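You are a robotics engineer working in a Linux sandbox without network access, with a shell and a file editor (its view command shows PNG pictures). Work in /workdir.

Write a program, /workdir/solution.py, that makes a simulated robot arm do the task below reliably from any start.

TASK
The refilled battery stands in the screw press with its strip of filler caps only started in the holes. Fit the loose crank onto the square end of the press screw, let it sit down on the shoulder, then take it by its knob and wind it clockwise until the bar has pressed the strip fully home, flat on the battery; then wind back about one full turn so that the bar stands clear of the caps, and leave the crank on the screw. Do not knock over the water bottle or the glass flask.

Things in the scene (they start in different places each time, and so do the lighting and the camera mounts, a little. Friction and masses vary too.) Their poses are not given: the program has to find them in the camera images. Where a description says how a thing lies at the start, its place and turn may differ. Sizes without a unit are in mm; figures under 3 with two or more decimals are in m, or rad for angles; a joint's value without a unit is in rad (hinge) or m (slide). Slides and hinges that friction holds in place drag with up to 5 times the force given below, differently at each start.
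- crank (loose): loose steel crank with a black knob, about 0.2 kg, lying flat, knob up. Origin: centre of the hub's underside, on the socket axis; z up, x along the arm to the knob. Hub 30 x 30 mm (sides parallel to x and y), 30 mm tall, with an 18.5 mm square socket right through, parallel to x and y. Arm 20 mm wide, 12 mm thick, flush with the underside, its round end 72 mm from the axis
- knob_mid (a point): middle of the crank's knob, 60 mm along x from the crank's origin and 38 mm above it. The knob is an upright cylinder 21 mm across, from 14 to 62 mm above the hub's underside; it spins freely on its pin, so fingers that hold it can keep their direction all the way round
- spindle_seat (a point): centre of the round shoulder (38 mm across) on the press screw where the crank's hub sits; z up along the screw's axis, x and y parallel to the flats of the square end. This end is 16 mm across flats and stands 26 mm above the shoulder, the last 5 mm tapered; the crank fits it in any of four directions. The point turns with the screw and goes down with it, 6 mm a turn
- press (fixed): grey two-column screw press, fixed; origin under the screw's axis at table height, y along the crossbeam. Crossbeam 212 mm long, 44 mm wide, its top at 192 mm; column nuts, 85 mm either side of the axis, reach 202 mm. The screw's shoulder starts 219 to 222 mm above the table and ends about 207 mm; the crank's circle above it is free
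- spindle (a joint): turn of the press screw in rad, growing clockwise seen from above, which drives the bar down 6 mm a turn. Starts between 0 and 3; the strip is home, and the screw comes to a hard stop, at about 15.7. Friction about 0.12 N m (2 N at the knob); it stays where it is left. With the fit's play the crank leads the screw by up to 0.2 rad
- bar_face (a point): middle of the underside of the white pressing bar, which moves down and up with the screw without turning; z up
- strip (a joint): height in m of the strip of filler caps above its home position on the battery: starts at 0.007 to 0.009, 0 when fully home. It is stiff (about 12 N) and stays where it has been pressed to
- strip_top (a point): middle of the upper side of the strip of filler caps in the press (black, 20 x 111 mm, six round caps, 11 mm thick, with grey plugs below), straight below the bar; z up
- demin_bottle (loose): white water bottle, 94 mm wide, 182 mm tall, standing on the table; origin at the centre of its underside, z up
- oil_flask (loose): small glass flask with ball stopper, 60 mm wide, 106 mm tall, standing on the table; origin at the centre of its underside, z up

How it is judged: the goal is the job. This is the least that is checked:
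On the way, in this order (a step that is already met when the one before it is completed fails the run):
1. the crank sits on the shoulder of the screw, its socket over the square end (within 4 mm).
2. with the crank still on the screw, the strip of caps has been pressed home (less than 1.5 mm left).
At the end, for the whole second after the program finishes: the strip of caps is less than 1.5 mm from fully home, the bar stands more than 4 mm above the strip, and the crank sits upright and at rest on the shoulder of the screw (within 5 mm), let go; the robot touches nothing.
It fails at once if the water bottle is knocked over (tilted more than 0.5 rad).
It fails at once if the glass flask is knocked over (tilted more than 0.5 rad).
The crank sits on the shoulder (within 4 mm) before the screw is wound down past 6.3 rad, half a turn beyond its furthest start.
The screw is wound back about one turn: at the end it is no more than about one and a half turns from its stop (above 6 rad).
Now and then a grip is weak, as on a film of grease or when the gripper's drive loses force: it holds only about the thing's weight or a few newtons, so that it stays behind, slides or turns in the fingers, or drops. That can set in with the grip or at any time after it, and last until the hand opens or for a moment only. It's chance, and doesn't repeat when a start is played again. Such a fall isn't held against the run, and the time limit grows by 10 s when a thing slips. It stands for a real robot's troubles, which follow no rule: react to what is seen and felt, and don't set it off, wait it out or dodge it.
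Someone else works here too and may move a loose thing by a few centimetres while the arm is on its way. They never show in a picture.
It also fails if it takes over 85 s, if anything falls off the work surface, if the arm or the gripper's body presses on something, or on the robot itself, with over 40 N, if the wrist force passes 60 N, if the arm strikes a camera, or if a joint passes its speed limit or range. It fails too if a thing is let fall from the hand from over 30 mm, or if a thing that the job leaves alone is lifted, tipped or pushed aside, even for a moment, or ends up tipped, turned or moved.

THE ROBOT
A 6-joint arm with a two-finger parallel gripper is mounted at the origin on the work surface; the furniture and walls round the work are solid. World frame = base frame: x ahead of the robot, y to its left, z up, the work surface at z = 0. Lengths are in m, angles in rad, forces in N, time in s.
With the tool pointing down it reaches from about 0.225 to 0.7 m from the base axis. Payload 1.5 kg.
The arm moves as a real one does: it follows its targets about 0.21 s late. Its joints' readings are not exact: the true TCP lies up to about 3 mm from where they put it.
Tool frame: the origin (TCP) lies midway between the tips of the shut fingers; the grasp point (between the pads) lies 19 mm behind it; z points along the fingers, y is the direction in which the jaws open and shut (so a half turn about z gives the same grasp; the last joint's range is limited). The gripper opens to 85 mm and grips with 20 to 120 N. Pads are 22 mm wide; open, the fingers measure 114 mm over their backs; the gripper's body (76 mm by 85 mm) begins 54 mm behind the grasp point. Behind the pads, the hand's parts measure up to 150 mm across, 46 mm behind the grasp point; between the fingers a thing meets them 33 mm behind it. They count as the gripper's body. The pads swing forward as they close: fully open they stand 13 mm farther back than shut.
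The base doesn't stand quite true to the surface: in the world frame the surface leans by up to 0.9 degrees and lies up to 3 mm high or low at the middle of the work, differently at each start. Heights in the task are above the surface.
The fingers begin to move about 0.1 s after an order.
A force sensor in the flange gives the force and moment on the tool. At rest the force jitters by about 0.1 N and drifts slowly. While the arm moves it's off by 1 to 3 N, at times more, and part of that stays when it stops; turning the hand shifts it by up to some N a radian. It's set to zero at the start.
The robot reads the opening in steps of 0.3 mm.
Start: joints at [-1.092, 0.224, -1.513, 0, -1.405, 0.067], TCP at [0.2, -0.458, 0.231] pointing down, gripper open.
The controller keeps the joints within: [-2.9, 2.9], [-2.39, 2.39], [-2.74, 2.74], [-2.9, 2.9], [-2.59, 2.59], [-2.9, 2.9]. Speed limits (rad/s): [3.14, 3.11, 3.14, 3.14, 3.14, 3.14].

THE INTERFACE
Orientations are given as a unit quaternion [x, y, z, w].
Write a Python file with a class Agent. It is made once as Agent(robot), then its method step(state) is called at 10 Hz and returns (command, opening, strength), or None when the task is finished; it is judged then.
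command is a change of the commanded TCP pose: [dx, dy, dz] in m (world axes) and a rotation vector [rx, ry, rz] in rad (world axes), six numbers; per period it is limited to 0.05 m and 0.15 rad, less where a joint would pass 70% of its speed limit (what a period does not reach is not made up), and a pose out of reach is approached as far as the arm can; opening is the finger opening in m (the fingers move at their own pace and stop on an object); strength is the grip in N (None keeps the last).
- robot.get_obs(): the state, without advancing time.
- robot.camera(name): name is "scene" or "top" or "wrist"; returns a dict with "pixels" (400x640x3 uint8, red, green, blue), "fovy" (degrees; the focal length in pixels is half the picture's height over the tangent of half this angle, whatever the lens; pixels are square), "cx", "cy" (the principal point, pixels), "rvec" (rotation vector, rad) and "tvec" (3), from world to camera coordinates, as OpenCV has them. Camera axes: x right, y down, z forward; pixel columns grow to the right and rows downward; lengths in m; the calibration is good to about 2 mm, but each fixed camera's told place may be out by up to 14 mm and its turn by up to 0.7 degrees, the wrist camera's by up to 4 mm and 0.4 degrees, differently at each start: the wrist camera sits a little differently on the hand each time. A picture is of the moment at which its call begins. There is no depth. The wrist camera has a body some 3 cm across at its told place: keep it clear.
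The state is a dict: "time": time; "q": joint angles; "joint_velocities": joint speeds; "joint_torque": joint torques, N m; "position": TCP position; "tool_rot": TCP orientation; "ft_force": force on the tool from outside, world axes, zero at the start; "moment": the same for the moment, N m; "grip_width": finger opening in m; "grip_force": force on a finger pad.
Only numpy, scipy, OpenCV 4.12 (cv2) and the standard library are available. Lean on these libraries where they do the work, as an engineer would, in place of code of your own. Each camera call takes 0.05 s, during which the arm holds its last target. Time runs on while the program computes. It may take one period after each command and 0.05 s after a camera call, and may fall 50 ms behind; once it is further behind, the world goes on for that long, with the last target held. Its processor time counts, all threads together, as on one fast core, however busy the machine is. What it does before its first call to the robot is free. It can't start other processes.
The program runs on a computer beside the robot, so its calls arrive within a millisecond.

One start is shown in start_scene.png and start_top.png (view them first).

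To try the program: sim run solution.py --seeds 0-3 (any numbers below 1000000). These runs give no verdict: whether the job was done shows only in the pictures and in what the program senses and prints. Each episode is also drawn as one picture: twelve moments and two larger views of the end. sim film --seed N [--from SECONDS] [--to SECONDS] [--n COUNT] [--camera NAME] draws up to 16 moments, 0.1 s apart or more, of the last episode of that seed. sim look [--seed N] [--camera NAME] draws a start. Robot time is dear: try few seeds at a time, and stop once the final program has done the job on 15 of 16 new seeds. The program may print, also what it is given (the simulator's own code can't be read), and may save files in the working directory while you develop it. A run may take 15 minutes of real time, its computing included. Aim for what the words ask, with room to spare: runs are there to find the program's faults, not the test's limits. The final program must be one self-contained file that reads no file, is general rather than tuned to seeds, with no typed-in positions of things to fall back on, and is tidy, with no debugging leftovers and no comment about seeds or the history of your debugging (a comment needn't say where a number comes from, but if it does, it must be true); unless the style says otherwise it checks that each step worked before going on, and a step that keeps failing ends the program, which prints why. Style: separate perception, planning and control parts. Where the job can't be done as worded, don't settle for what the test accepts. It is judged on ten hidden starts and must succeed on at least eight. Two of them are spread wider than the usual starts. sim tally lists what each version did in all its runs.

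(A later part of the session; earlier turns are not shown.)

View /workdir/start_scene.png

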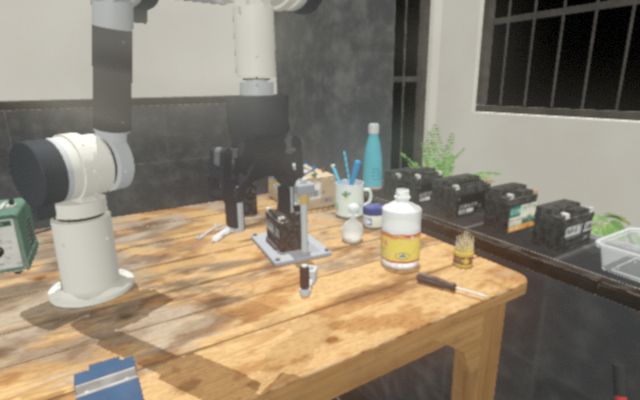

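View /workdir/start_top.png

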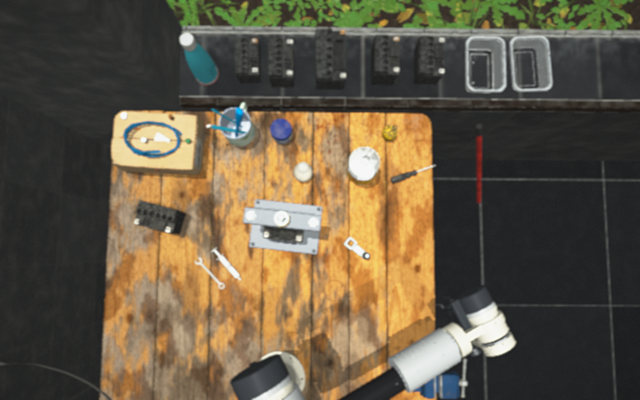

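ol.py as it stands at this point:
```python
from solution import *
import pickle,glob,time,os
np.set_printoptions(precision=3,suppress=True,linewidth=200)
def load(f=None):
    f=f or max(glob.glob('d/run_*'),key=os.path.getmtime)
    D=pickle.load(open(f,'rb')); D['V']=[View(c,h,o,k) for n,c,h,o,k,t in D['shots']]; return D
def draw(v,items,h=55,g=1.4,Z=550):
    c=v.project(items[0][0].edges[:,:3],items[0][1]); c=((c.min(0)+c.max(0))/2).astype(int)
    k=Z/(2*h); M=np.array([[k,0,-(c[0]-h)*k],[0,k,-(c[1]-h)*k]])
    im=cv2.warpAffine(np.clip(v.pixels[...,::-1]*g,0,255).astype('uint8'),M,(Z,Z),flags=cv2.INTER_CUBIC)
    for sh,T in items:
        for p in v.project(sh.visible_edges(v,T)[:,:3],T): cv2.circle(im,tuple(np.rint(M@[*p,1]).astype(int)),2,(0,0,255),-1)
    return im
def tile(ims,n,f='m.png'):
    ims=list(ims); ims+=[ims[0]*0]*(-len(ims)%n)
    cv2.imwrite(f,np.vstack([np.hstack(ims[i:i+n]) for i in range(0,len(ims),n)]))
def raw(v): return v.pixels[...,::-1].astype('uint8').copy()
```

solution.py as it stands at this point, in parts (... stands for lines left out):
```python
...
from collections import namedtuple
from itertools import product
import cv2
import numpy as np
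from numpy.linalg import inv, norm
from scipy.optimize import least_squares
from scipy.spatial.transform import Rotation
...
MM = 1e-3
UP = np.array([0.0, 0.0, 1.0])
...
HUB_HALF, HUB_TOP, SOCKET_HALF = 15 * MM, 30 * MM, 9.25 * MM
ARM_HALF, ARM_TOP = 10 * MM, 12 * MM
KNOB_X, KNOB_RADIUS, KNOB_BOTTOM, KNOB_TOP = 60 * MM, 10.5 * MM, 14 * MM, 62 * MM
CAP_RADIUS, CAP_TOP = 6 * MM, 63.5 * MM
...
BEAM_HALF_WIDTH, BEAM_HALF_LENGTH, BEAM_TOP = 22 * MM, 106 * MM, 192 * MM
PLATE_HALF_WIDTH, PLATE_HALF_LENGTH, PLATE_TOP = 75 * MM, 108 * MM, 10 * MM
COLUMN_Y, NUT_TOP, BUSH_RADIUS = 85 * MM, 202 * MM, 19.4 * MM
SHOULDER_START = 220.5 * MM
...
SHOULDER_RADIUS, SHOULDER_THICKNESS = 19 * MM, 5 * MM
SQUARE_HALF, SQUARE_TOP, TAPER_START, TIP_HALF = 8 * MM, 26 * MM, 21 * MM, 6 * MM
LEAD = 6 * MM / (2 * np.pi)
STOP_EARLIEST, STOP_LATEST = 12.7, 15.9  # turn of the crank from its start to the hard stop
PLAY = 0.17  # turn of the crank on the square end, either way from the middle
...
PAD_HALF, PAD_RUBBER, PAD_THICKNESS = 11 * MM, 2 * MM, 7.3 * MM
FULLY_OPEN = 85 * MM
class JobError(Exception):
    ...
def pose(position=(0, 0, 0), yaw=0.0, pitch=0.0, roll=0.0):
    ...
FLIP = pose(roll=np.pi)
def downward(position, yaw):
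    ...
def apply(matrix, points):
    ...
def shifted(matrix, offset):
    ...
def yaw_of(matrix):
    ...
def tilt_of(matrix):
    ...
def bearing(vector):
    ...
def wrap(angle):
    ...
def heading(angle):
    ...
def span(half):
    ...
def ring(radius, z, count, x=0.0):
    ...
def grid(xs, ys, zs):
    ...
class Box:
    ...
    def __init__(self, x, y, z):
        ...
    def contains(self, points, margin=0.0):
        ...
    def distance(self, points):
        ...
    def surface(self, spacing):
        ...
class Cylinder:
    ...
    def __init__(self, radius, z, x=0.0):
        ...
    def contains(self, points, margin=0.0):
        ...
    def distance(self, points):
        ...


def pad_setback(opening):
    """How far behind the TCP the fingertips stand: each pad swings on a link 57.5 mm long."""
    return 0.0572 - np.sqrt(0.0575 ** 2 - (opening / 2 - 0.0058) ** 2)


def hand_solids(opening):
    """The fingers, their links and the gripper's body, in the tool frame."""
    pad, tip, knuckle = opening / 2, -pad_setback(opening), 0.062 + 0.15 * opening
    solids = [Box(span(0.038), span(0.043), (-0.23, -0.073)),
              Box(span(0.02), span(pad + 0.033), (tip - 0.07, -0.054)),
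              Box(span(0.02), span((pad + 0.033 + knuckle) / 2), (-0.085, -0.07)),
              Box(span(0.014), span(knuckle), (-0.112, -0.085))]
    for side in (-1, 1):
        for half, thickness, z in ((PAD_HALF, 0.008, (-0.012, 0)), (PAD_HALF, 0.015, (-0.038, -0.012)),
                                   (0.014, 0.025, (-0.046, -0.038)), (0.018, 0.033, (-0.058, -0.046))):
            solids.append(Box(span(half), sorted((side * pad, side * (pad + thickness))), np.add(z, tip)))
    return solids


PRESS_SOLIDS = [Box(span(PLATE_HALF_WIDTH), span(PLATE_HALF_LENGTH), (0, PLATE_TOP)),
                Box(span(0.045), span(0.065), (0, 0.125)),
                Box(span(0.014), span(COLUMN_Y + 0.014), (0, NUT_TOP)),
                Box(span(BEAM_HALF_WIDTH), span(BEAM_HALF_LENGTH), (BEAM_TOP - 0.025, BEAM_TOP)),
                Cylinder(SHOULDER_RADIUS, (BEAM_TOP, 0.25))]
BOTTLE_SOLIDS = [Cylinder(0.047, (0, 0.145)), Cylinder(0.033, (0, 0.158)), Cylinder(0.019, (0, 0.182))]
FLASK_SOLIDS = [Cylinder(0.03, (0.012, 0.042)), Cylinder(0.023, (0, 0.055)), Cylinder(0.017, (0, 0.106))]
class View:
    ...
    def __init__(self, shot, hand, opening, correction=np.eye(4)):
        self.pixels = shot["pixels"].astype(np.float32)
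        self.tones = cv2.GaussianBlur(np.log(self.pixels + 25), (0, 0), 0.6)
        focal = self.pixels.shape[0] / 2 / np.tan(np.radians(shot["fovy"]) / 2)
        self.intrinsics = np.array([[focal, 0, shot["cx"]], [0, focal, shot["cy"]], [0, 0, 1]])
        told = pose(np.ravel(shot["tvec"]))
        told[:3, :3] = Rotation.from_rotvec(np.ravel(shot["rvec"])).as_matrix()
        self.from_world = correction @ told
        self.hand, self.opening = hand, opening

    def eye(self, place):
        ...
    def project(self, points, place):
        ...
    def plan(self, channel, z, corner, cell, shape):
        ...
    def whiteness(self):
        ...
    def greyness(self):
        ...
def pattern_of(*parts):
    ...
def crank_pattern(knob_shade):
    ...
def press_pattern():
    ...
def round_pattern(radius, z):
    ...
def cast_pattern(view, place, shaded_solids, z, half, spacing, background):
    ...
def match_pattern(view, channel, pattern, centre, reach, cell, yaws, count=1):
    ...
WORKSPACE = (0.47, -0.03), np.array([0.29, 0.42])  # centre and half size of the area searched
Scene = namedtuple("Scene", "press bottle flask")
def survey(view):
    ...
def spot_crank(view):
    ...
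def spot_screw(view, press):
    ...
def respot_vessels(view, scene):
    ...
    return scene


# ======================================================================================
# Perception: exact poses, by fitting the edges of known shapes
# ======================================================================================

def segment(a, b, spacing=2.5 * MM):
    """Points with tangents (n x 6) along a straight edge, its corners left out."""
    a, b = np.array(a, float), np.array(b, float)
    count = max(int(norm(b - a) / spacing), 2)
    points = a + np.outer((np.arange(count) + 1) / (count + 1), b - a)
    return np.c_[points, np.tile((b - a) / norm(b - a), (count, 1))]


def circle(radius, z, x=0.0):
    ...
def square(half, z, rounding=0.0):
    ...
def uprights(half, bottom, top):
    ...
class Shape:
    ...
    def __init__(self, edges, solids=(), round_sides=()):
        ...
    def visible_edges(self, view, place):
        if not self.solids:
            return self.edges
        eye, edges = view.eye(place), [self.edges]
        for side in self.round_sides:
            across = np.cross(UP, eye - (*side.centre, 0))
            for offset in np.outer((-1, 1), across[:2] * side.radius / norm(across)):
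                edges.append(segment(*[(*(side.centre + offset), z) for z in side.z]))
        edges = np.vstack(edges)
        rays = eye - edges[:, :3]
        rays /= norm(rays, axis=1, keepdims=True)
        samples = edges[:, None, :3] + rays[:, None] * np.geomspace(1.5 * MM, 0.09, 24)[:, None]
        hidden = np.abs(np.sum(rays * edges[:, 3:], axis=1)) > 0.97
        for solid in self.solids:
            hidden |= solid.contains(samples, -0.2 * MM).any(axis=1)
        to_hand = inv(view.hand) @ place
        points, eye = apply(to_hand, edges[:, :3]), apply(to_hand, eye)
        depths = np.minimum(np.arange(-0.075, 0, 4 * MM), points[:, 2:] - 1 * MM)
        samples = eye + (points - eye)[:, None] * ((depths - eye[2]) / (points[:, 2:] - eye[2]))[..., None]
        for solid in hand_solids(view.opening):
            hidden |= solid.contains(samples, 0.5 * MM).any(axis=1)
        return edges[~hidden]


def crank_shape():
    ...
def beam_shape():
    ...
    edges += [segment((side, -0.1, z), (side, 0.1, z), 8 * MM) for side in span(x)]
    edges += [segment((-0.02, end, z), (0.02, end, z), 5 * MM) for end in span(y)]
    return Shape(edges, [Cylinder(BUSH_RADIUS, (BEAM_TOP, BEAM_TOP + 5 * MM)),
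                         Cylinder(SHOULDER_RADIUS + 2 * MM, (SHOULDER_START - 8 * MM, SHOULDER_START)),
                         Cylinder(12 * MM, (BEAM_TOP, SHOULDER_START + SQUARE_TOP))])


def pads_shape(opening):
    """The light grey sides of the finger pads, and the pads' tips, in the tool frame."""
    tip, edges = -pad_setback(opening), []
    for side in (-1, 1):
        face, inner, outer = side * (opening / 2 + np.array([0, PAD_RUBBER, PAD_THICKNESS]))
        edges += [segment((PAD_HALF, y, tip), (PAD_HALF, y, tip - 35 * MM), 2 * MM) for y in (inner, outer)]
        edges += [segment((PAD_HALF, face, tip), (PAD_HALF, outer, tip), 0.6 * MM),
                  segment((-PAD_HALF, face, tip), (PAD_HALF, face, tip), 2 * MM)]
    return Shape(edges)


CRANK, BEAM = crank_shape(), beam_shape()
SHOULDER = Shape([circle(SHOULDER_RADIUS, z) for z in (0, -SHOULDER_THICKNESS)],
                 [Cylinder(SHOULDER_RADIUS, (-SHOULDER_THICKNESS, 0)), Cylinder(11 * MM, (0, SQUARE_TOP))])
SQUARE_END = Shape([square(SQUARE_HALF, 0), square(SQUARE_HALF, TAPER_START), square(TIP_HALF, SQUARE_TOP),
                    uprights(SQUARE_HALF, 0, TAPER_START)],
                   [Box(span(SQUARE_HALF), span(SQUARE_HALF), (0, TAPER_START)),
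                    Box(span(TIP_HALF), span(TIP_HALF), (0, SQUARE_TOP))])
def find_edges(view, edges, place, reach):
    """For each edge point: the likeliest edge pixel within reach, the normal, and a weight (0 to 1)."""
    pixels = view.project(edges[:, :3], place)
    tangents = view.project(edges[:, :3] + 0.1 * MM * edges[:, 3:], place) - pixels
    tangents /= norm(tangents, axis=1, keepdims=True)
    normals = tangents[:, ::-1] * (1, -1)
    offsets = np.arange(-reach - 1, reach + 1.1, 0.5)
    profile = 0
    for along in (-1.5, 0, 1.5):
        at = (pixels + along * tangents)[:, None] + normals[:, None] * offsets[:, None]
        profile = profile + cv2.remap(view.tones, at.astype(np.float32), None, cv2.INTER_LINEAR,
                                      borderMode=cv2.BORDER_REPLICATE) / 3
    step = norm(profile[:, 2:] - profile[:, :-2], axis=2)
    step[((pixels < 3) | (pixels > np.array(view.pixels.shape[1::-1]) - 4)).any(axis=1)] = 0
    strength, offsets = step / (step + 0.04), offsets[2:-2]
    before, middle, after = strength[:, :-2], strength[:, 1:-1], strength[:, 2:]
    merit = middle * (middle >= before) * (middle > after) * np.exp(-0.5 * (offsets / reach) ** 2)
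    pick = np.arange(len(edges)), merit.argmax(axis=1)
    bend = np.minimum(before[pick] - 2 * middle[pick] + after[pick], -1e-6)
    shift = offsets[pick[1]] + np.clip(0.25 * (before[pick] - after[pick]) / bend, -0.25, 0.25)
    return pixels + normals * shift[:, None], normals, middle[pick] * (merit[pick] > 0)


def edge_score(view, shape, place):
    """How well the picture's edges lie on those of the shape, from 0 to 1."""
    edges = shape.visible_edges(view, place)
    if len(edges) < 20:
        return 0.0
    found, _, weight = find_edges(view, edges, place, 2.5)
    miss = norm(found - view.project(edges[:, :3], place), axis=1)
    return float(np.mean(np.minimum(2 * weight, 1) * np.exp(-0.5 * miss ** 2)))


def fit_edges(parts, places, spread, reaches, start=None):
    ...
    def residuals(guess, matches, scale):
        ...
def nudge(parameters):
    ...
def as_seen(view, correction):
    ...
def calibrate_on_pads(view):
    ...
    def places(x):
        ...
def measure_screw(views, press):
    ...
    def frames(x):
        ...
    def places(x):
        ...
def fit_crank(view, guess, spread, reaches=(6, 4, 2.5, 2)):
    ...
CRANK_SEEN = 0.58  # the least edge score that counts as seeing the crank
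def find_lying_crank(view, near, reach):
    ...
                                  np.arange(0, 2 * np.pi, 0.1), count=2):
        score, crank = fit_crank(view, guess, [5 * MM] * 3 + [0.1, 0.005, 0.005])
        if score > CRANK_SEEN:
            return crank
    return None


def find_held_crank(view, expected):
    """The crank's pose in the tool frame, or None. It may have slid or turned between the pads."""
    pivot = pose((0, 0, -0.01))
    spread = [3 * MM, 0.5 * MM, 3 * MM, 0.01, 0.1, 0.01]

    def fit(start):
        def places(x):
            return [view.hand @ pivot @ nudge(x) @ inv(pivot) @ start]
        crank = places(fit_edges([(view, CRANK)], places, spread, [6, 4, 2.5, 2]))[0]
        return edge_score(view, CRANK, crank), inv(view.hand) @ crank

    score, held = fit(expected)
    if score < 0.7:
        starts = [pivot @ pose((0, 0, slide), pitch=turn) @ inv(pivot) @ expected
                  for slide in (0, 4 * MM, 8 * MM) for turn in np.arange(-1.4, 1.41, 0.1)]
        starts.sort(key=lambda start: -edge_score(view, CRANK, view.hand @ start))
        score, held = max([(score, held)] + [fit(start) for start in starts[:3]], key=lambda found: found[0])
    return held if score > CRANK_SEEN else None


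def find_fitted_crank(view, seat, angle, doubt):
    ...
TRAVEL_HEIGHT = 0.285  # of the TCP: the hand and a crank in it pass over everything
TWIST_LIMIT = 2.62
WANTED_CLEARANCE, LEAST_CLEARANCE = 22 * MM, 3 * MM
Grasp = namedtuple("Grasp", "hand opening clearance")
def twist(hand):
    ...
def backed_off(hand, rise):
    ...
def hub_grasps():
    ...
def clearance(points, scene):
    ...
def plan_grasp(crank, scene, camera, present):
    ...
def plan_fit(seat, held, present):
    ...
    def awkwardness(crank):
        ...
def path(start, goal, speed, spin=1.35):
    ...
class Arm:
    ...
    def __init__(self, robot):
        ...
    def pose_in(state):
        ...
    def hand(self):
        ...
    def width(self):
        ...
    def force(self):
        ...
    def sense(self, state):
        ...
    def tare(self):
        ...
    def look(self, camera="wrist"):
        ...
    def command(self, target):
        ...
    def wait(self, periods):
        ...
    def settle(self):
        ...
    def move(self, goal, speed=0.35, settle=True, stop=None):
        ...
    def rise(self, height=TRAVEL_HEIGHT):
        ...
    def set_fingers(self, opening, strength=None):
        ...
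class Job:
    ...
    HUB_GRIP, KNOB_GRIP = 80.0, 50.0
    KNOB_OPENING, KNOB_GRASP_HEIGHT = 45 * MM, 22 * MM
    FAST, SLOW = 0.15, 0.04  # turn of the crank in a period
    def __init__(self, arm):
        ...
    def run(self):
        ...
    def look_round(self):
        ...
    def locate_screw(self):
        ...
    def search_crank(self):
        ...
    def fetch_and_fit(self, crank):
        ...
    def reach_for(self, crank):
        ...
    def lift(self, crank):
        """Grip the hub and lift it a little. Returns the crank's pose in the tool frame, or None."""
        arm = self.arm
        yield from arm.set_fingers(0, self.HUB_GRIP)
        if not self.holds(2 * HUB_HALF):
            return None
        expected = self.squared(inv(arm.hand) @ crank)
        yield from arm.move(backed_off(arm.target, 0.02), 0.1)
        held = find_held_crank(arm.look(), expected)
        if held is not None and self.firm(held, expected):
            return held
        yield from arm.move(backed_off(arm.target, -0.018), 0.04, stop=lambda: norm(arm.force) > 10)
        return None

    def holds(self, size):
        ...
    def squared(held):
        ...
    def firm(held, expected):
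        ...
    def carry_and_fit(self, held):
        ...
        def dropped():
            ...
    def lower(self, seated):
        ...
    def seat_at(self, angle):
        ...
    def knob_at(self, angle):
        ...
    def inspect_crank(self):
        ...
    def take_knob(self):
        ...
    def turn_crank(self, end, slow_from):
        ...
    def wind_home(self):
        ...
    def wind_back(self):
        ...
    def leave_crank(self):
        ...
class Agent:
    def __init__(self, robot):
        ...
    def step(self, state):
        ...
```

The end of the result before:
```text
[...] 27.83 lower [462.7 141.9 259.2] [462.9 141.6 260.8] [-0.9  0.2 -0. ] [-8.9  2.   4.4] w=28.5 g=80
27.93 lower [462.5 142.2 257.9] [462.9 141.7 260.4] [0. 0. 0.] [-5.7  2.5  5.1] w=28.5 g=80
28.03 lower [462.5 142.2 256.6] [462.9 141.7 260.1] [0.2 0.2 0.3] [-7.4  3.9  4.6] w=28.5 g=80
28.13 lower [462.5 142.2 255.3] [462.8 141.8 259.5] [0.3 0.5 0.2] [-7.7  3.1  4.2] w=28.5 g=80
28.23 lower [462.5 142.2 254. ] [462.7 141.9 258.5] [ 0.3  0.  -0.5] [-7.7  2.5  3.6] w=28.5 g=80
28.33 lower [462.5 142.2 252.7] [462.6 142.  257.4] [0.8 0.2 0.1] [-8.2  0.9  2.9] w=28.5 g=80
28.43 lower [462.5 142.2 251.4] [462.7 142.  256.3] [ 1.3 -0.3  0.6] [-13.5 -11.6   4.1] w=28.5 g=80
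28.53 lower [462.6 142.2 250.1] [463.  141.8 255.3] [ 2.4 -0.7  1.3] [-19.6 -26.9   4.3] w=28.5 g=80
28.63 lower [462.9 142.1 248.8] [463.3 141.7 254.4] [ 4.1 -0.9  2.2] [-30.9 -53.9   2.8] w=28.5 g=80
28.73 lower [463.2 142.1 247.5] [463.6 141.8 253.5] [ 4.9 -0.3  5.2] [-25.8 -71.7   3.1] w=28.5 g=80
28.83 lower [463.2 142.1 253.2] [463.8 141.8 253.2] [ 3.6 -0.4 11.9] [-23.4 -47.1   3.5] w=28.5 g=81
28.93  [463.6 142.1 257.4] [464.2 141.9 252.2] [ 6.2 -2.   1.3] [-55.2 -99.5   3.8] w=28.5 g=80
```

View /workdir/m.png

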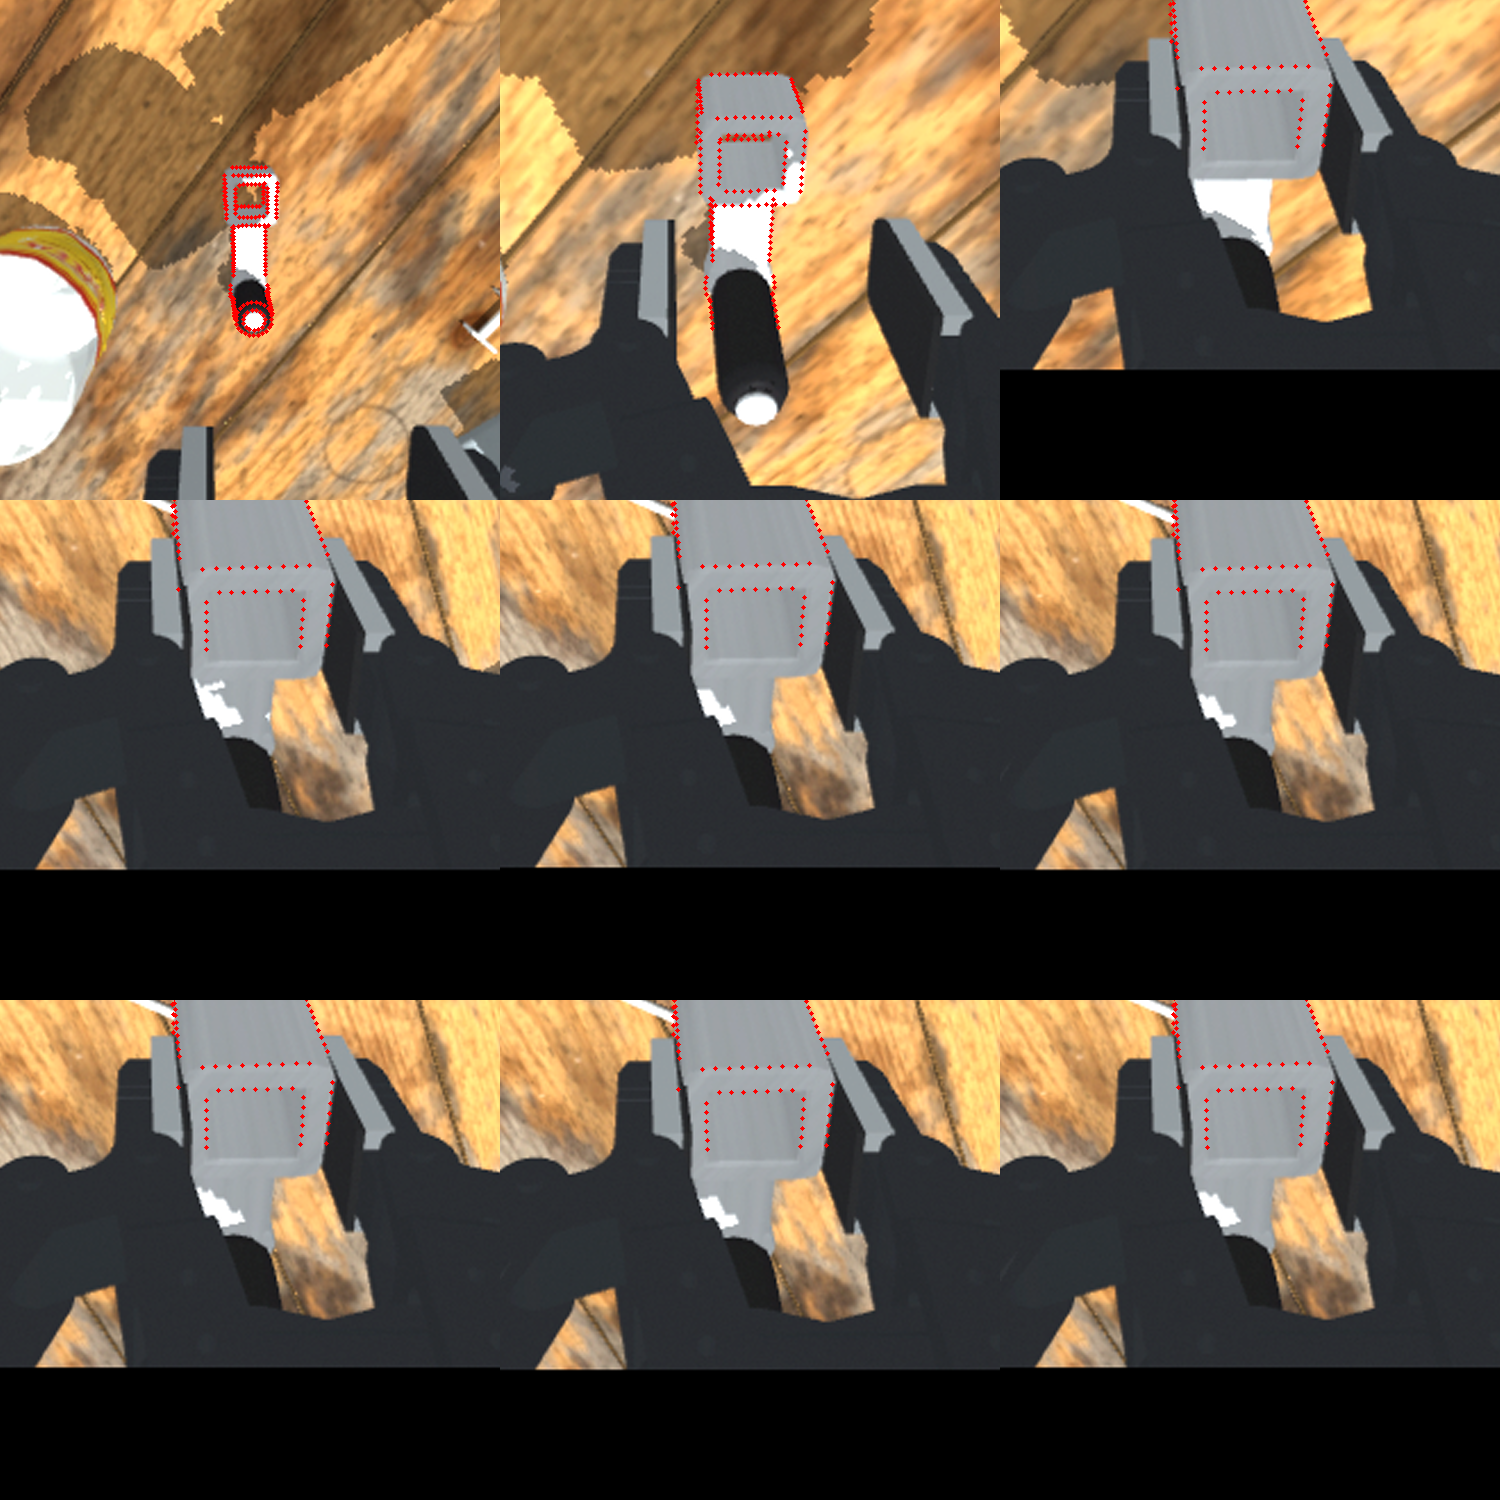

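```bash
cd /workdir; python3 - <<'E'
s=open('solution.py').read()
s=s.replace("self.tones = cv2.GaussianBlur(np.log(self.pixels + 25), (0, 0), 0.6)","self.smooth = cv2.GaussianBlur(self.pixels, (0, 0), 0.6)").replace("view.tones","view.smooth")
a=s.index("    strength, offsets = step / (step + 0.04)"); b=s.index("def edge_score")
s=s[:a]+'''    contrast = step / (profile[:, 1:-1].mean(axis=2) + 25)
    strength, offsets = (contrast / (contrast + 0.04))[:, 1:-1], offsets[2:-2]
    before, middle, after = step[:, :-2], step[:, 1:-1], step[:, 2:]
    merit = strength * (middle >= before) * (middle > after) * np.exp(-0.5 * (offsets / reach) ** 2)
    pick = np.arange(len(edges)), merit.argmax(axis=1)
    bend = np.minimum(before[pick] - 2 * middle[pick] + after[pick], -1e-6)
    shift = offsets[pick[1]] + np.clip(0.25 * (before[pick] - after[pick]) / bend, -0.25, 0.25)
    return pixels + normals * shift[:, None], normals, strength[pick] * (merit[pick] > 0)


'''+s[b:]
a=s.index("def hand_solids"); b=s.index("PRESS_SOLIDS =")
s=s[:a]+'''def hand_solids(opening):
    """The fingers, their links and the gripper's body, in the tool frame."""
    pad, tip, knuckle = opening / 2, -pad_setback(opening), 0.062 + 0.15 * opening
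    slices = [(PAD_HALF, pad, pad + 0.008, tip - 0.012, tip),
              (PAD_HALF, pad, pad + 0.015, tip - 0.038, tip - 0.012),
              (0.014, pad, pad + 0.025, tip - 0.046, tip - 0.038),
              (0.018, pad, pad + 0.033, -0.07, tip - 0.046),
              (0.018, 0.6 * pad, (pad + 0.033 + knuckle) / 2, -0.085, -0.07),
              (0.014, 0, knuckle, -0.112, -0.085)]
    return [Box(span(0.038), span(0.043), (-0.23, -0.092))] + [
        Box(span(half), sorted((side * inner, side * outer)), (back, front))
        for half, inner, outer, back, front in slices for side in (-1, 1)]


'''+s[b:]
s=s.replace("np.arange(-0.075, 0, 4 * MM)","np.arange(-0.101, 0, 4 * MM)")
open('solution.py','w').write(s)
E
cat > t10.py <<'E'
from ol import *
import solution as S
np.set_printoptions(precision=2)
D=load('d/run_20160006.pk')
ims,log=pickle.load(open('d/p0.pk','rb'))
sh=[(c,Arm.pose_in(st),st['grip_width']) for st,c in ims]; rs=[(c,h,o) for n,c,h,o,k,t in D['shots']]
k=calibrate_on_pads(View(*rs[0])); print(k[:3,3]*1e3,Rotation.from_matrix(k[:3,:3]).as_rotvec()*1e3)
for grp in (rs[2:4],sh[1:5]+rs[2:4]):
    vs=[View(*a,k) for a in grp]
    B,se,c,sure=measure_screw(vs,pose((.47,.141,0),-.3)); print(B[:3,3]*1e3,se[:3,3]*1e3,yaw_of(se),c[:3,3]*1e3,Rotation.from_matrix(c[:3,:3]).as_rotvec()*1e3,sure)
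k=c@k
vs=[View(*a,k) for a in [sh[0],sh[5],sh[6],sh[7],sh[2],rs[4],rs[5]]]
K=pose((.4315,-.1855,0),.67)
x=fit_edges([(v,CRANK) for v in vs],lambda x:[K@nudge(x)]*len(vs),[.005]*3+[.1,.01,.01],[5,3,2,2]); K=K@nudge(x); print(K[:3,3]*1e3,x[3:]*100)
for v in vs:
    s,T=fit_crank(v,K,[.005]*3+[.1,.005,.005]); print(round(s,2),round(edge_score(v,CRANK,K),2),T[:3,3]*1e3)
tile([draw(v,[(CRANK,K)],h,Z=800) for v,h in ((vs[3],70),(vs[6],95),(vs[4],40))]+[draw(View(*rs[7],k),[(CRANK,rs[7][1]@pose((.0065,0,.011),np.pi,-.14)@FLIP@pose(roll=0))],90,Z=800)],2)
for a in rs[6:9]:
    v=View(*a,k); e=[r for n,i,r in D['calls'] if n=='find_held_crank'][0]; h=find_held_crank(v,e); print(h[:3,3]*1e3,Rotation.from_matrix((h@FLIP)[:3,:3]).as_euler('ZYX'),edge_score(v,CRANK,v.hand@h))
E
python3 t10.py
```

View /workdir/m.png

```text
[ 2.23  2.11 -1.75] [-0.99 -3.77 -4.96]
[469.79 140.99  -0.31] [469.79 140.99 221.68] -0.34565464257518225 [ 0.8   0.38 -0.59] [ 2.6  -5.02  1.55] True
[469.56 140.99  -0.38] [469.56 140.99 221.58] -0.3419209099493785 [ 0.56  0.57 -0.67] [ 3.92 -3.77  0.66] True
[ 430.9  -186.35   -0.82] [-0.58  1.41  0.11]
0.86 0.71 [ 429.57 -185.79   -4.62]
0.9 0.77 [ 429.97 -188.19   -3.59]
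0.88 0.88 [ 430.77 -186.5    -0.85]
0.8 0.68 [ 431.06 -185.8    -0.54]
0.87 0.57 [ 433.09 -191.16   -2.21]
0.88 0.84 [ 431.85 -186.01   -5.01]
0.73 0.7 [ 431.17 -186.82    0.24]
[ 5.9  -1.1   9.24] [ 3.13 -0.13 -0.01] 0.8168166889417882
[ 6.59 -1.57  7.72] [ 3.13 -0.12 -0.01] 0.7430283937089136
[ 6.63 -1.53  7.54] [ 3.13 -0.12 -0.  ] 0.7256145737794674
```

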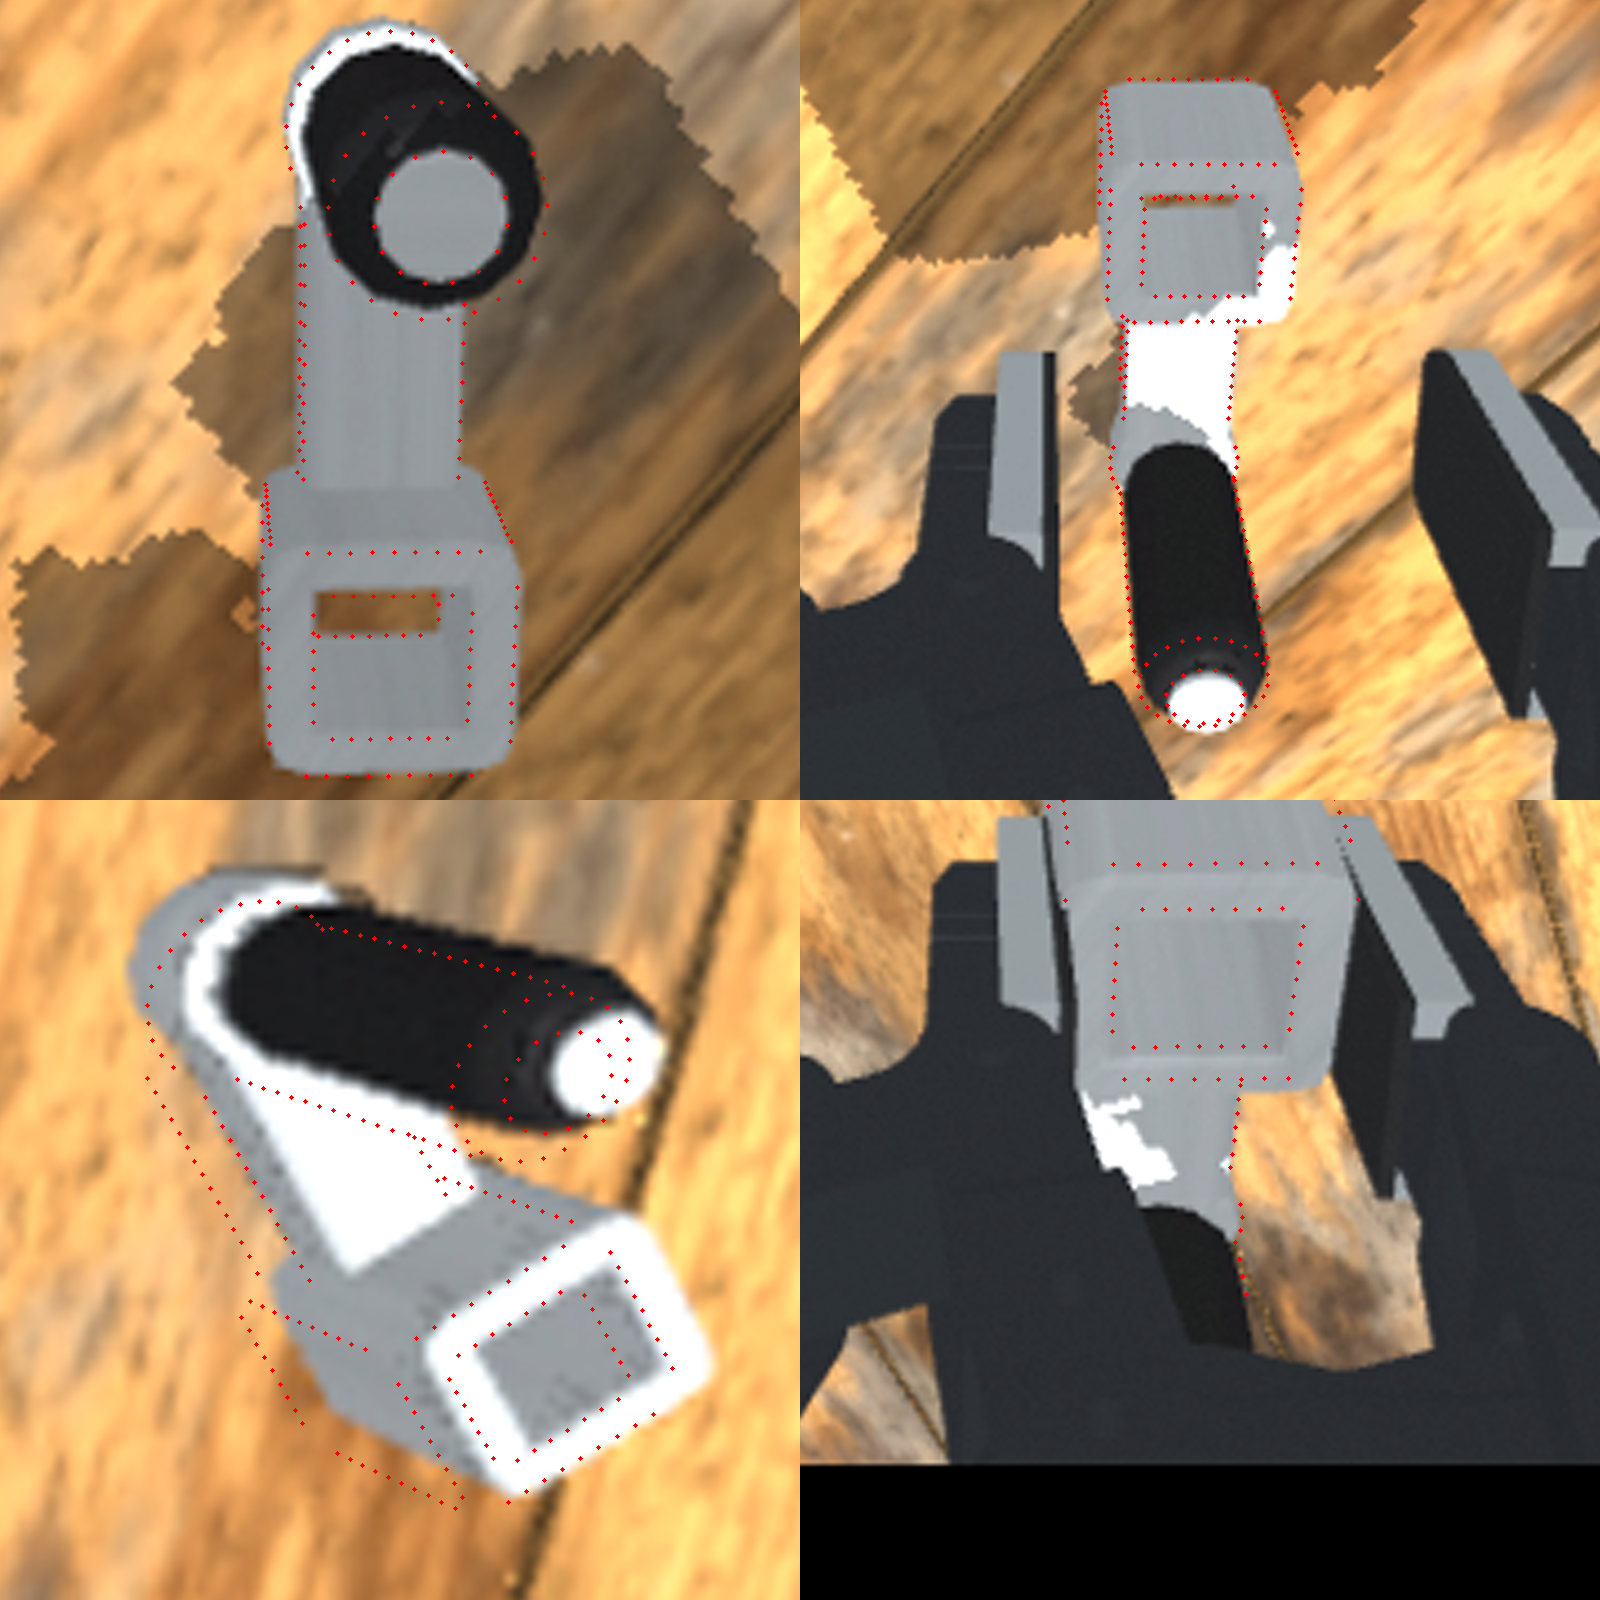

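```bash
cd /workdir; python3 - <<'E'
s=open('solution.py').read()
a=s.index("def segment("); b=s.index("def pads_shape")
s=s[:a]+'''# An edge is a row for each of its points: position, tangent, and the way from the centre of
# its rounding out to the middle of the rounding (zero for a sharp edge).

def segment(a, b, spacing=2.5 * MM, outward=(0, 0, 0), rounding=0.0):
    """A straight edge between two corners, these left out."""
    a, b, outward = np.array([a, b, outward], float)
    count = max(int(norm(b - a) / spacing), 2)
    points = a + np.outer((np.arange(count) + 1) / (count + 1), b - a) - rounding * outward
    return np.c_[points, np.tile(np.r_[(b - a) / norm(b - a), rounding * outward / np.sqrt(2)], (count, 1))]


def circle(radius, z, x=0.0, rounding=0.0):
    """The upper rim of an upright cylinder."""
    radial = ring(1, 0, int(2 * np.pi * radius / (2.5 * MM)))
    outward = rounding * (radial + UP)
    return np.c_[radius * radial + (x, 0, z) - outward, np.cross(UP, radial), outward / np.sqrt(2)]


def square(half, z, rounding=0.0, facing=1):
    """The rim of a square face that looks up (facing 1) or down (facing -1)."""
    end = half - 2 * rounding
    sides = [heading(quarter * np.pi / 2) for quarter in range(4)]
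    return np.vstack([segment(half * side + z * UP - end * along, half * side + z * UP + end * along,
                              outward=side + facing * UP, rounding=rounding)
                      for side, along in zip(sides, np.roll(sides, 1, axis=0))])


def uprights(half, bottom, top, rounding=0.0):
    return np.vstack([segment((x * half, y * half, bottom), (x * half, y * half, top),
                              outward=(x, y, 0), rounding=rounding) for x in span(1) for y in span(1)])


class Shape:
    """The edges of a thing, the solids that may hide them, and its round sides."""

    def __init__(self, edges, solids=(), round_sides=()):
        self.edges, self.solids, self.round_sides = np.vstack(edges), solids, round_sides

    def outline(self, eye):
        """Points and tangents of the edges, where a camera at the given place sees them."""
        edges = [self.edges]
        for side in self.round_sides:
            across = np.cross(UP, eye - (*side.centre, 0))
            for offset in np.outer((-1, 1), across[:2] * side.radius / norm(across)):
                edges.append(segment(*[(*(side.centre + offset), z) for z in side.z]))
        points, tangents, outward = np.hsplit(np.vstack(edges), 3)
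        across = np.cross(tangents, eye - points)
        across /= norm(across, axis=1, keepdims=True)
        lean, radius = np.sum(across * outward, axis=1, keepdims=True), norm(outward, axis=1, keepdims=True)
        points = points + np.where(np.abs(lean) > 0.65 * radius, np.sign(lean) * radius * across, outward)
        return np.c_[points, tangents]

    def visible_edges(self, view, place):
        eye = view.eye(place)
        edges = self.outline(eye)
        if not self.solids:
            return edges
        rays = eye - edges[:, :3]
        rays /= norm(rays, axis=1, keepdims=True)
        samples = edges[:, None, :3] + rays[:, None] * np.geomspace(1.5 * MM, 0.09, 24)[:, None]
        hidden = np.abs(np.sum(rays * edges[:, 3:], axis=1)) > 0.97
        for solid in self.solids:
            hidden |= solid.contains(samples, -0.2 * MM).any(axis=1)
        to_hand = inv(view.hand) @ place
        points, eye = apply(to_hand, edges[:, :3]), apply(to_hand, eye)
        depths = np.minimum(np.arange(-0.101, 0, 4 * MM), points[:, 2:] - 1 * MM)
        samples = eye + (points - eye)[:, None] * ((depths - eye[2]) / (points[:, 2:] - eye[2]))[..., None]
        for solid in hand_solids(view.opening):
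            hidden |= solid.contains(samples, 0.5 * MM).any(axis=1)
        return edges[~hidden]


def crank_shape(hr=1.5, ar=1.0, kr=3.0, ct=64.0, cr=6.0, ur=2.0, kR=10.4):
    hub, arm = HUB_HALF - 0.5 * MM, ARM_HALF - 0.3 * MM
    height, walls = (0.5 * MM, HUB_TOP - 0.5 * MM), ((SOCKET_HALF, hub), (-hub, -SOCKET_HALF))
    knob = Cylinder(kR*MM, (KNOB_BOTTOM + 3 * MM, KNOB_TOP - 4 * MM), KNOB_X)
    arm_end = circle(12 * MM, ARM_TOP, KNOB_X, ar * MM)
    edges = [square(HUB_HALF, HUB_TOP, hr * MM), square(HUB_HALF, 0, hr * MM, facing=-1),
             uprights(HUB_HALF, 2 * MM, HUB_TOP - 2 * MM, ur * MM),
             square(SOCKET_HALF, HUB_TOP), square(SOCKET_HALF, 0), arm_end[arm_end[:, 0] > KNOB_X - 5 * MM],
             circle(kR*MM, KNOB_TOP, KNOB_X, kr * MM), circle(cr*MM, ct*MM, KNOB_X)]
    edges += [segment((HUB_HALF, side * ARM_HALF, z), (52 * MM, side * ARM_HALF, z),
                      outward=(0, side, facing), rounding=ar * MM)
              for side in span(1) for z, facing in ((0, -1), (ARM_TOP, 1))]
    solids = [Box(wall, span(hub), height) for wall in walls] + [Box(span(hub), wall, height) for wall in walls]
    solids += [Box((HUB_HALF, KNOB_X), span(arm), (0.3 * MM, ARM_TOP - 0.3 * MM)),
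               Cylinder(KNOB_RADIUS - 0.3 * MM, knob.z, KNOB_X)]
    return Shape(edges, solids, [knob])


def beam_shape(br=1.5):
    x, y, z = BEAM_HALF_WIDTH, BEAM_HALF_LENGTH, BEAM_TOP
    edges = [circle(BUSH_RADIUS, z)]
    for side in span(1):
        edges += [segment((side * x, -0.1, z), (side * x, 0.1, z), 8 * MM, (side, 0, 1), br * MM),
                  segment((-0.02, side * y, z), (0.02, side * y, z), 5 * MM, (0, side, 1), br * MM)]
    return Shape(edges, [Cylinder(BUSH_RADIUS, (BEAM_TOP, BEAM_TOP + 5 * MM)),
                         Cylinder(SHOULDER_RADIUS + 2 * MM, (SHOULDER_START - 8 * MM, SHOULDER_START)),
                         Cylinder(12 * MM, (BEAM_TOP, SHOULDER_START + SQUARE_TOP))])


'''+s[b:]
open('solution.py','w').write(s)
E
cat > t11.py <<'E'
from ol import *
import solution as S
np.set_printoptions(precision=2)
D=load('d/run_20160006.pk'); D0=load('d/run_20116383.pk')
ims,log=pickle.load(open('d/p0.pk','rb'))
sh=[(c,Arm.pose_in(st),st['grip_width']) for st,c in ims]; rs=[(c,h,o) for n,c,h,o,k,t in D['shots']]; r0=[(c,h,o) for n,c,h,o,k,t in D0['shots']]
k0=calibrate_on_pads(View(*rs[0]))
G=np.zeros(2)
def proj(self,points,place):
    p=apply(self.from_world@place,points); u=p[:,:2]/p[:,2:]; u=u*(1+G[0]+G[1]*np.sum(u*u,1,keepdims=True))
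    return u*self.intrinsics[0,0]+self.intrinsics[:2,2]
View.project=proj
pv=[View(*a,k0) for a in sh[1:5]+rs[2:4]+r0[3:6]]; cv=[View(*a,k0) for a in [sh[0],sh[1],sh[2],sh[5],sh[6],sh[7],rs[4],rs[5],r0[3]]]
P=pose((.4696,.141,-.0003),-.283); K=pose((.431,-.1863,-.001),.67)
def run(dist,ck={},bk={},pads=True,show=False):
    CR=crank_shape(**ck); BE=beam_shape(**bk)
    parts=[(v,s) for s in (BE,SHOULDER,SQUARE_END) for v in pv]+[(v,CR) for v in cv]+[(pv[0],pads_shape(pv[0].opening))]*pads
    def pl(x):
        G[:]=x[20:22]; B=P@nudge(x[:6]); se=B@pose((0,0,.222+x[6]),-.06+x[7]); c=nudge(x[8:14]); kk=K@nudge(x[14:20])
        m=[as_seen(v,c) for v in pv]
        return [a@T for T in (B,se,se) for a in m]+[as_seen(v,c)@kk for v in cv]+[m[0]@pv[0].hand]*pads
    x=fit_edges(parts,pl,[.004]*3+[.05,.01,.01,.002,.05]+[.002]*3+[.004]*3+[.004]*3+[.05,.01,.01]+[.01*dist[0]+1e-9,.03*dist[1]+1e-9],[6,4,2.5,2,2])
    p=pl(x); sc=np.array([edge_score(v,s,T) for (v,s),T in zip(parts,p)]); n=len(pv); c=nudge(x[8:14])@k0
    print(dist,ck,bk,pads,'sc',np.array([sc[:n].mean(),sc[n:2*n].mean(),sc[2*n:3*n].mean(),sc[3*n:3*n+len(cv)].mean(),sc[-1]])*100,'\n   P',x[:7]*1e3,'cam',c[:3,3]*1e3,Rotation.from_matrix(c[:3,:3]).as_rotvec()*1e3,'K',x[14:20]*1e3,'G',x[20:]*100)
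    return c,p
if __name__=='__main__':
    for d in ((0,0),(0,1),(1,1)):
        run(d); run(d,pads=False)
E
python3 t11.py
```

```text
(0, 0) {} {} True sc [88.92 82.71 75.34 78.65 65.93] 
   P [ -0.02   1.08   0.43 -12.76   0.44   4.8    0.24] cam [ 0.84  2.36 -1.67] [  1.5    0.39 -14.2 ] K [  0.07  -0.06   1.44 -13.88   4.22   3.19] G [0. 0.]
(0, 0) {} {} False sc [88.65 81.6  74.91 79.63 81.22] 
   P [ -0.26   1.15   0.21 -12.73   1.48   5.28   0.48] cam [ 0.7   1.99 -2.04] [  0.08   0.77 -14.2 ] K [  0.08  -0.08   1.11 -13.69   6.46   2.85] G [0. 0.]
(0, 1) {} {} True sc [88.76 83.76 75.08 79.93 75.31] 
   P [  0.14   0.99   0.14 -11.33  -0.34   4.07   0.24] cam [ 1.35  2.31 -1.34] [  0.75  -1.48 -13.14] K [  0.2   -0.1    0.35 -13.41   6.31   2.34] G [-0.    0.93]
(0, 1) {} {} False sc [89.11 82.69 75.29 80.64 80.51] 
   P [ -0.16   1.04   5.9  -11.7    0.93   4.55   0.57] cam [ 1.17 -0.13  3.89] [ -1.16  -1.07 -13.52] K [  0.06  -0.14   5.69 -13.13   6.97   2.87] G [0.   0.95]
(1, 1) {} {} True sc [89.23 83.48 75.11 80.22 79.64] 
   P [  0.05   0.88  -0.32 -11.02   0.06   3.51   0.41] cam [1.57 2.18 0.01] [ -0.29  -2.47 -13.16] K [  0.16  -0.11  -0.26 -12.96   8.09   2.91] G [0.81 0.71]
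(1, 1) {} {} False sc [89.36 82.84 75.44 81.14 80.8 ] 
   P [ -0.2    0.93   7.11 -11.54   1.11   3.88   0.7 ] cam [ 1.39 -0.72  6.57] [ -1.89  -2.03 -13.57] K [ -0.03  -0.14   6.63 -12.84   7.36   3.89] G [0.66 0.84]
```

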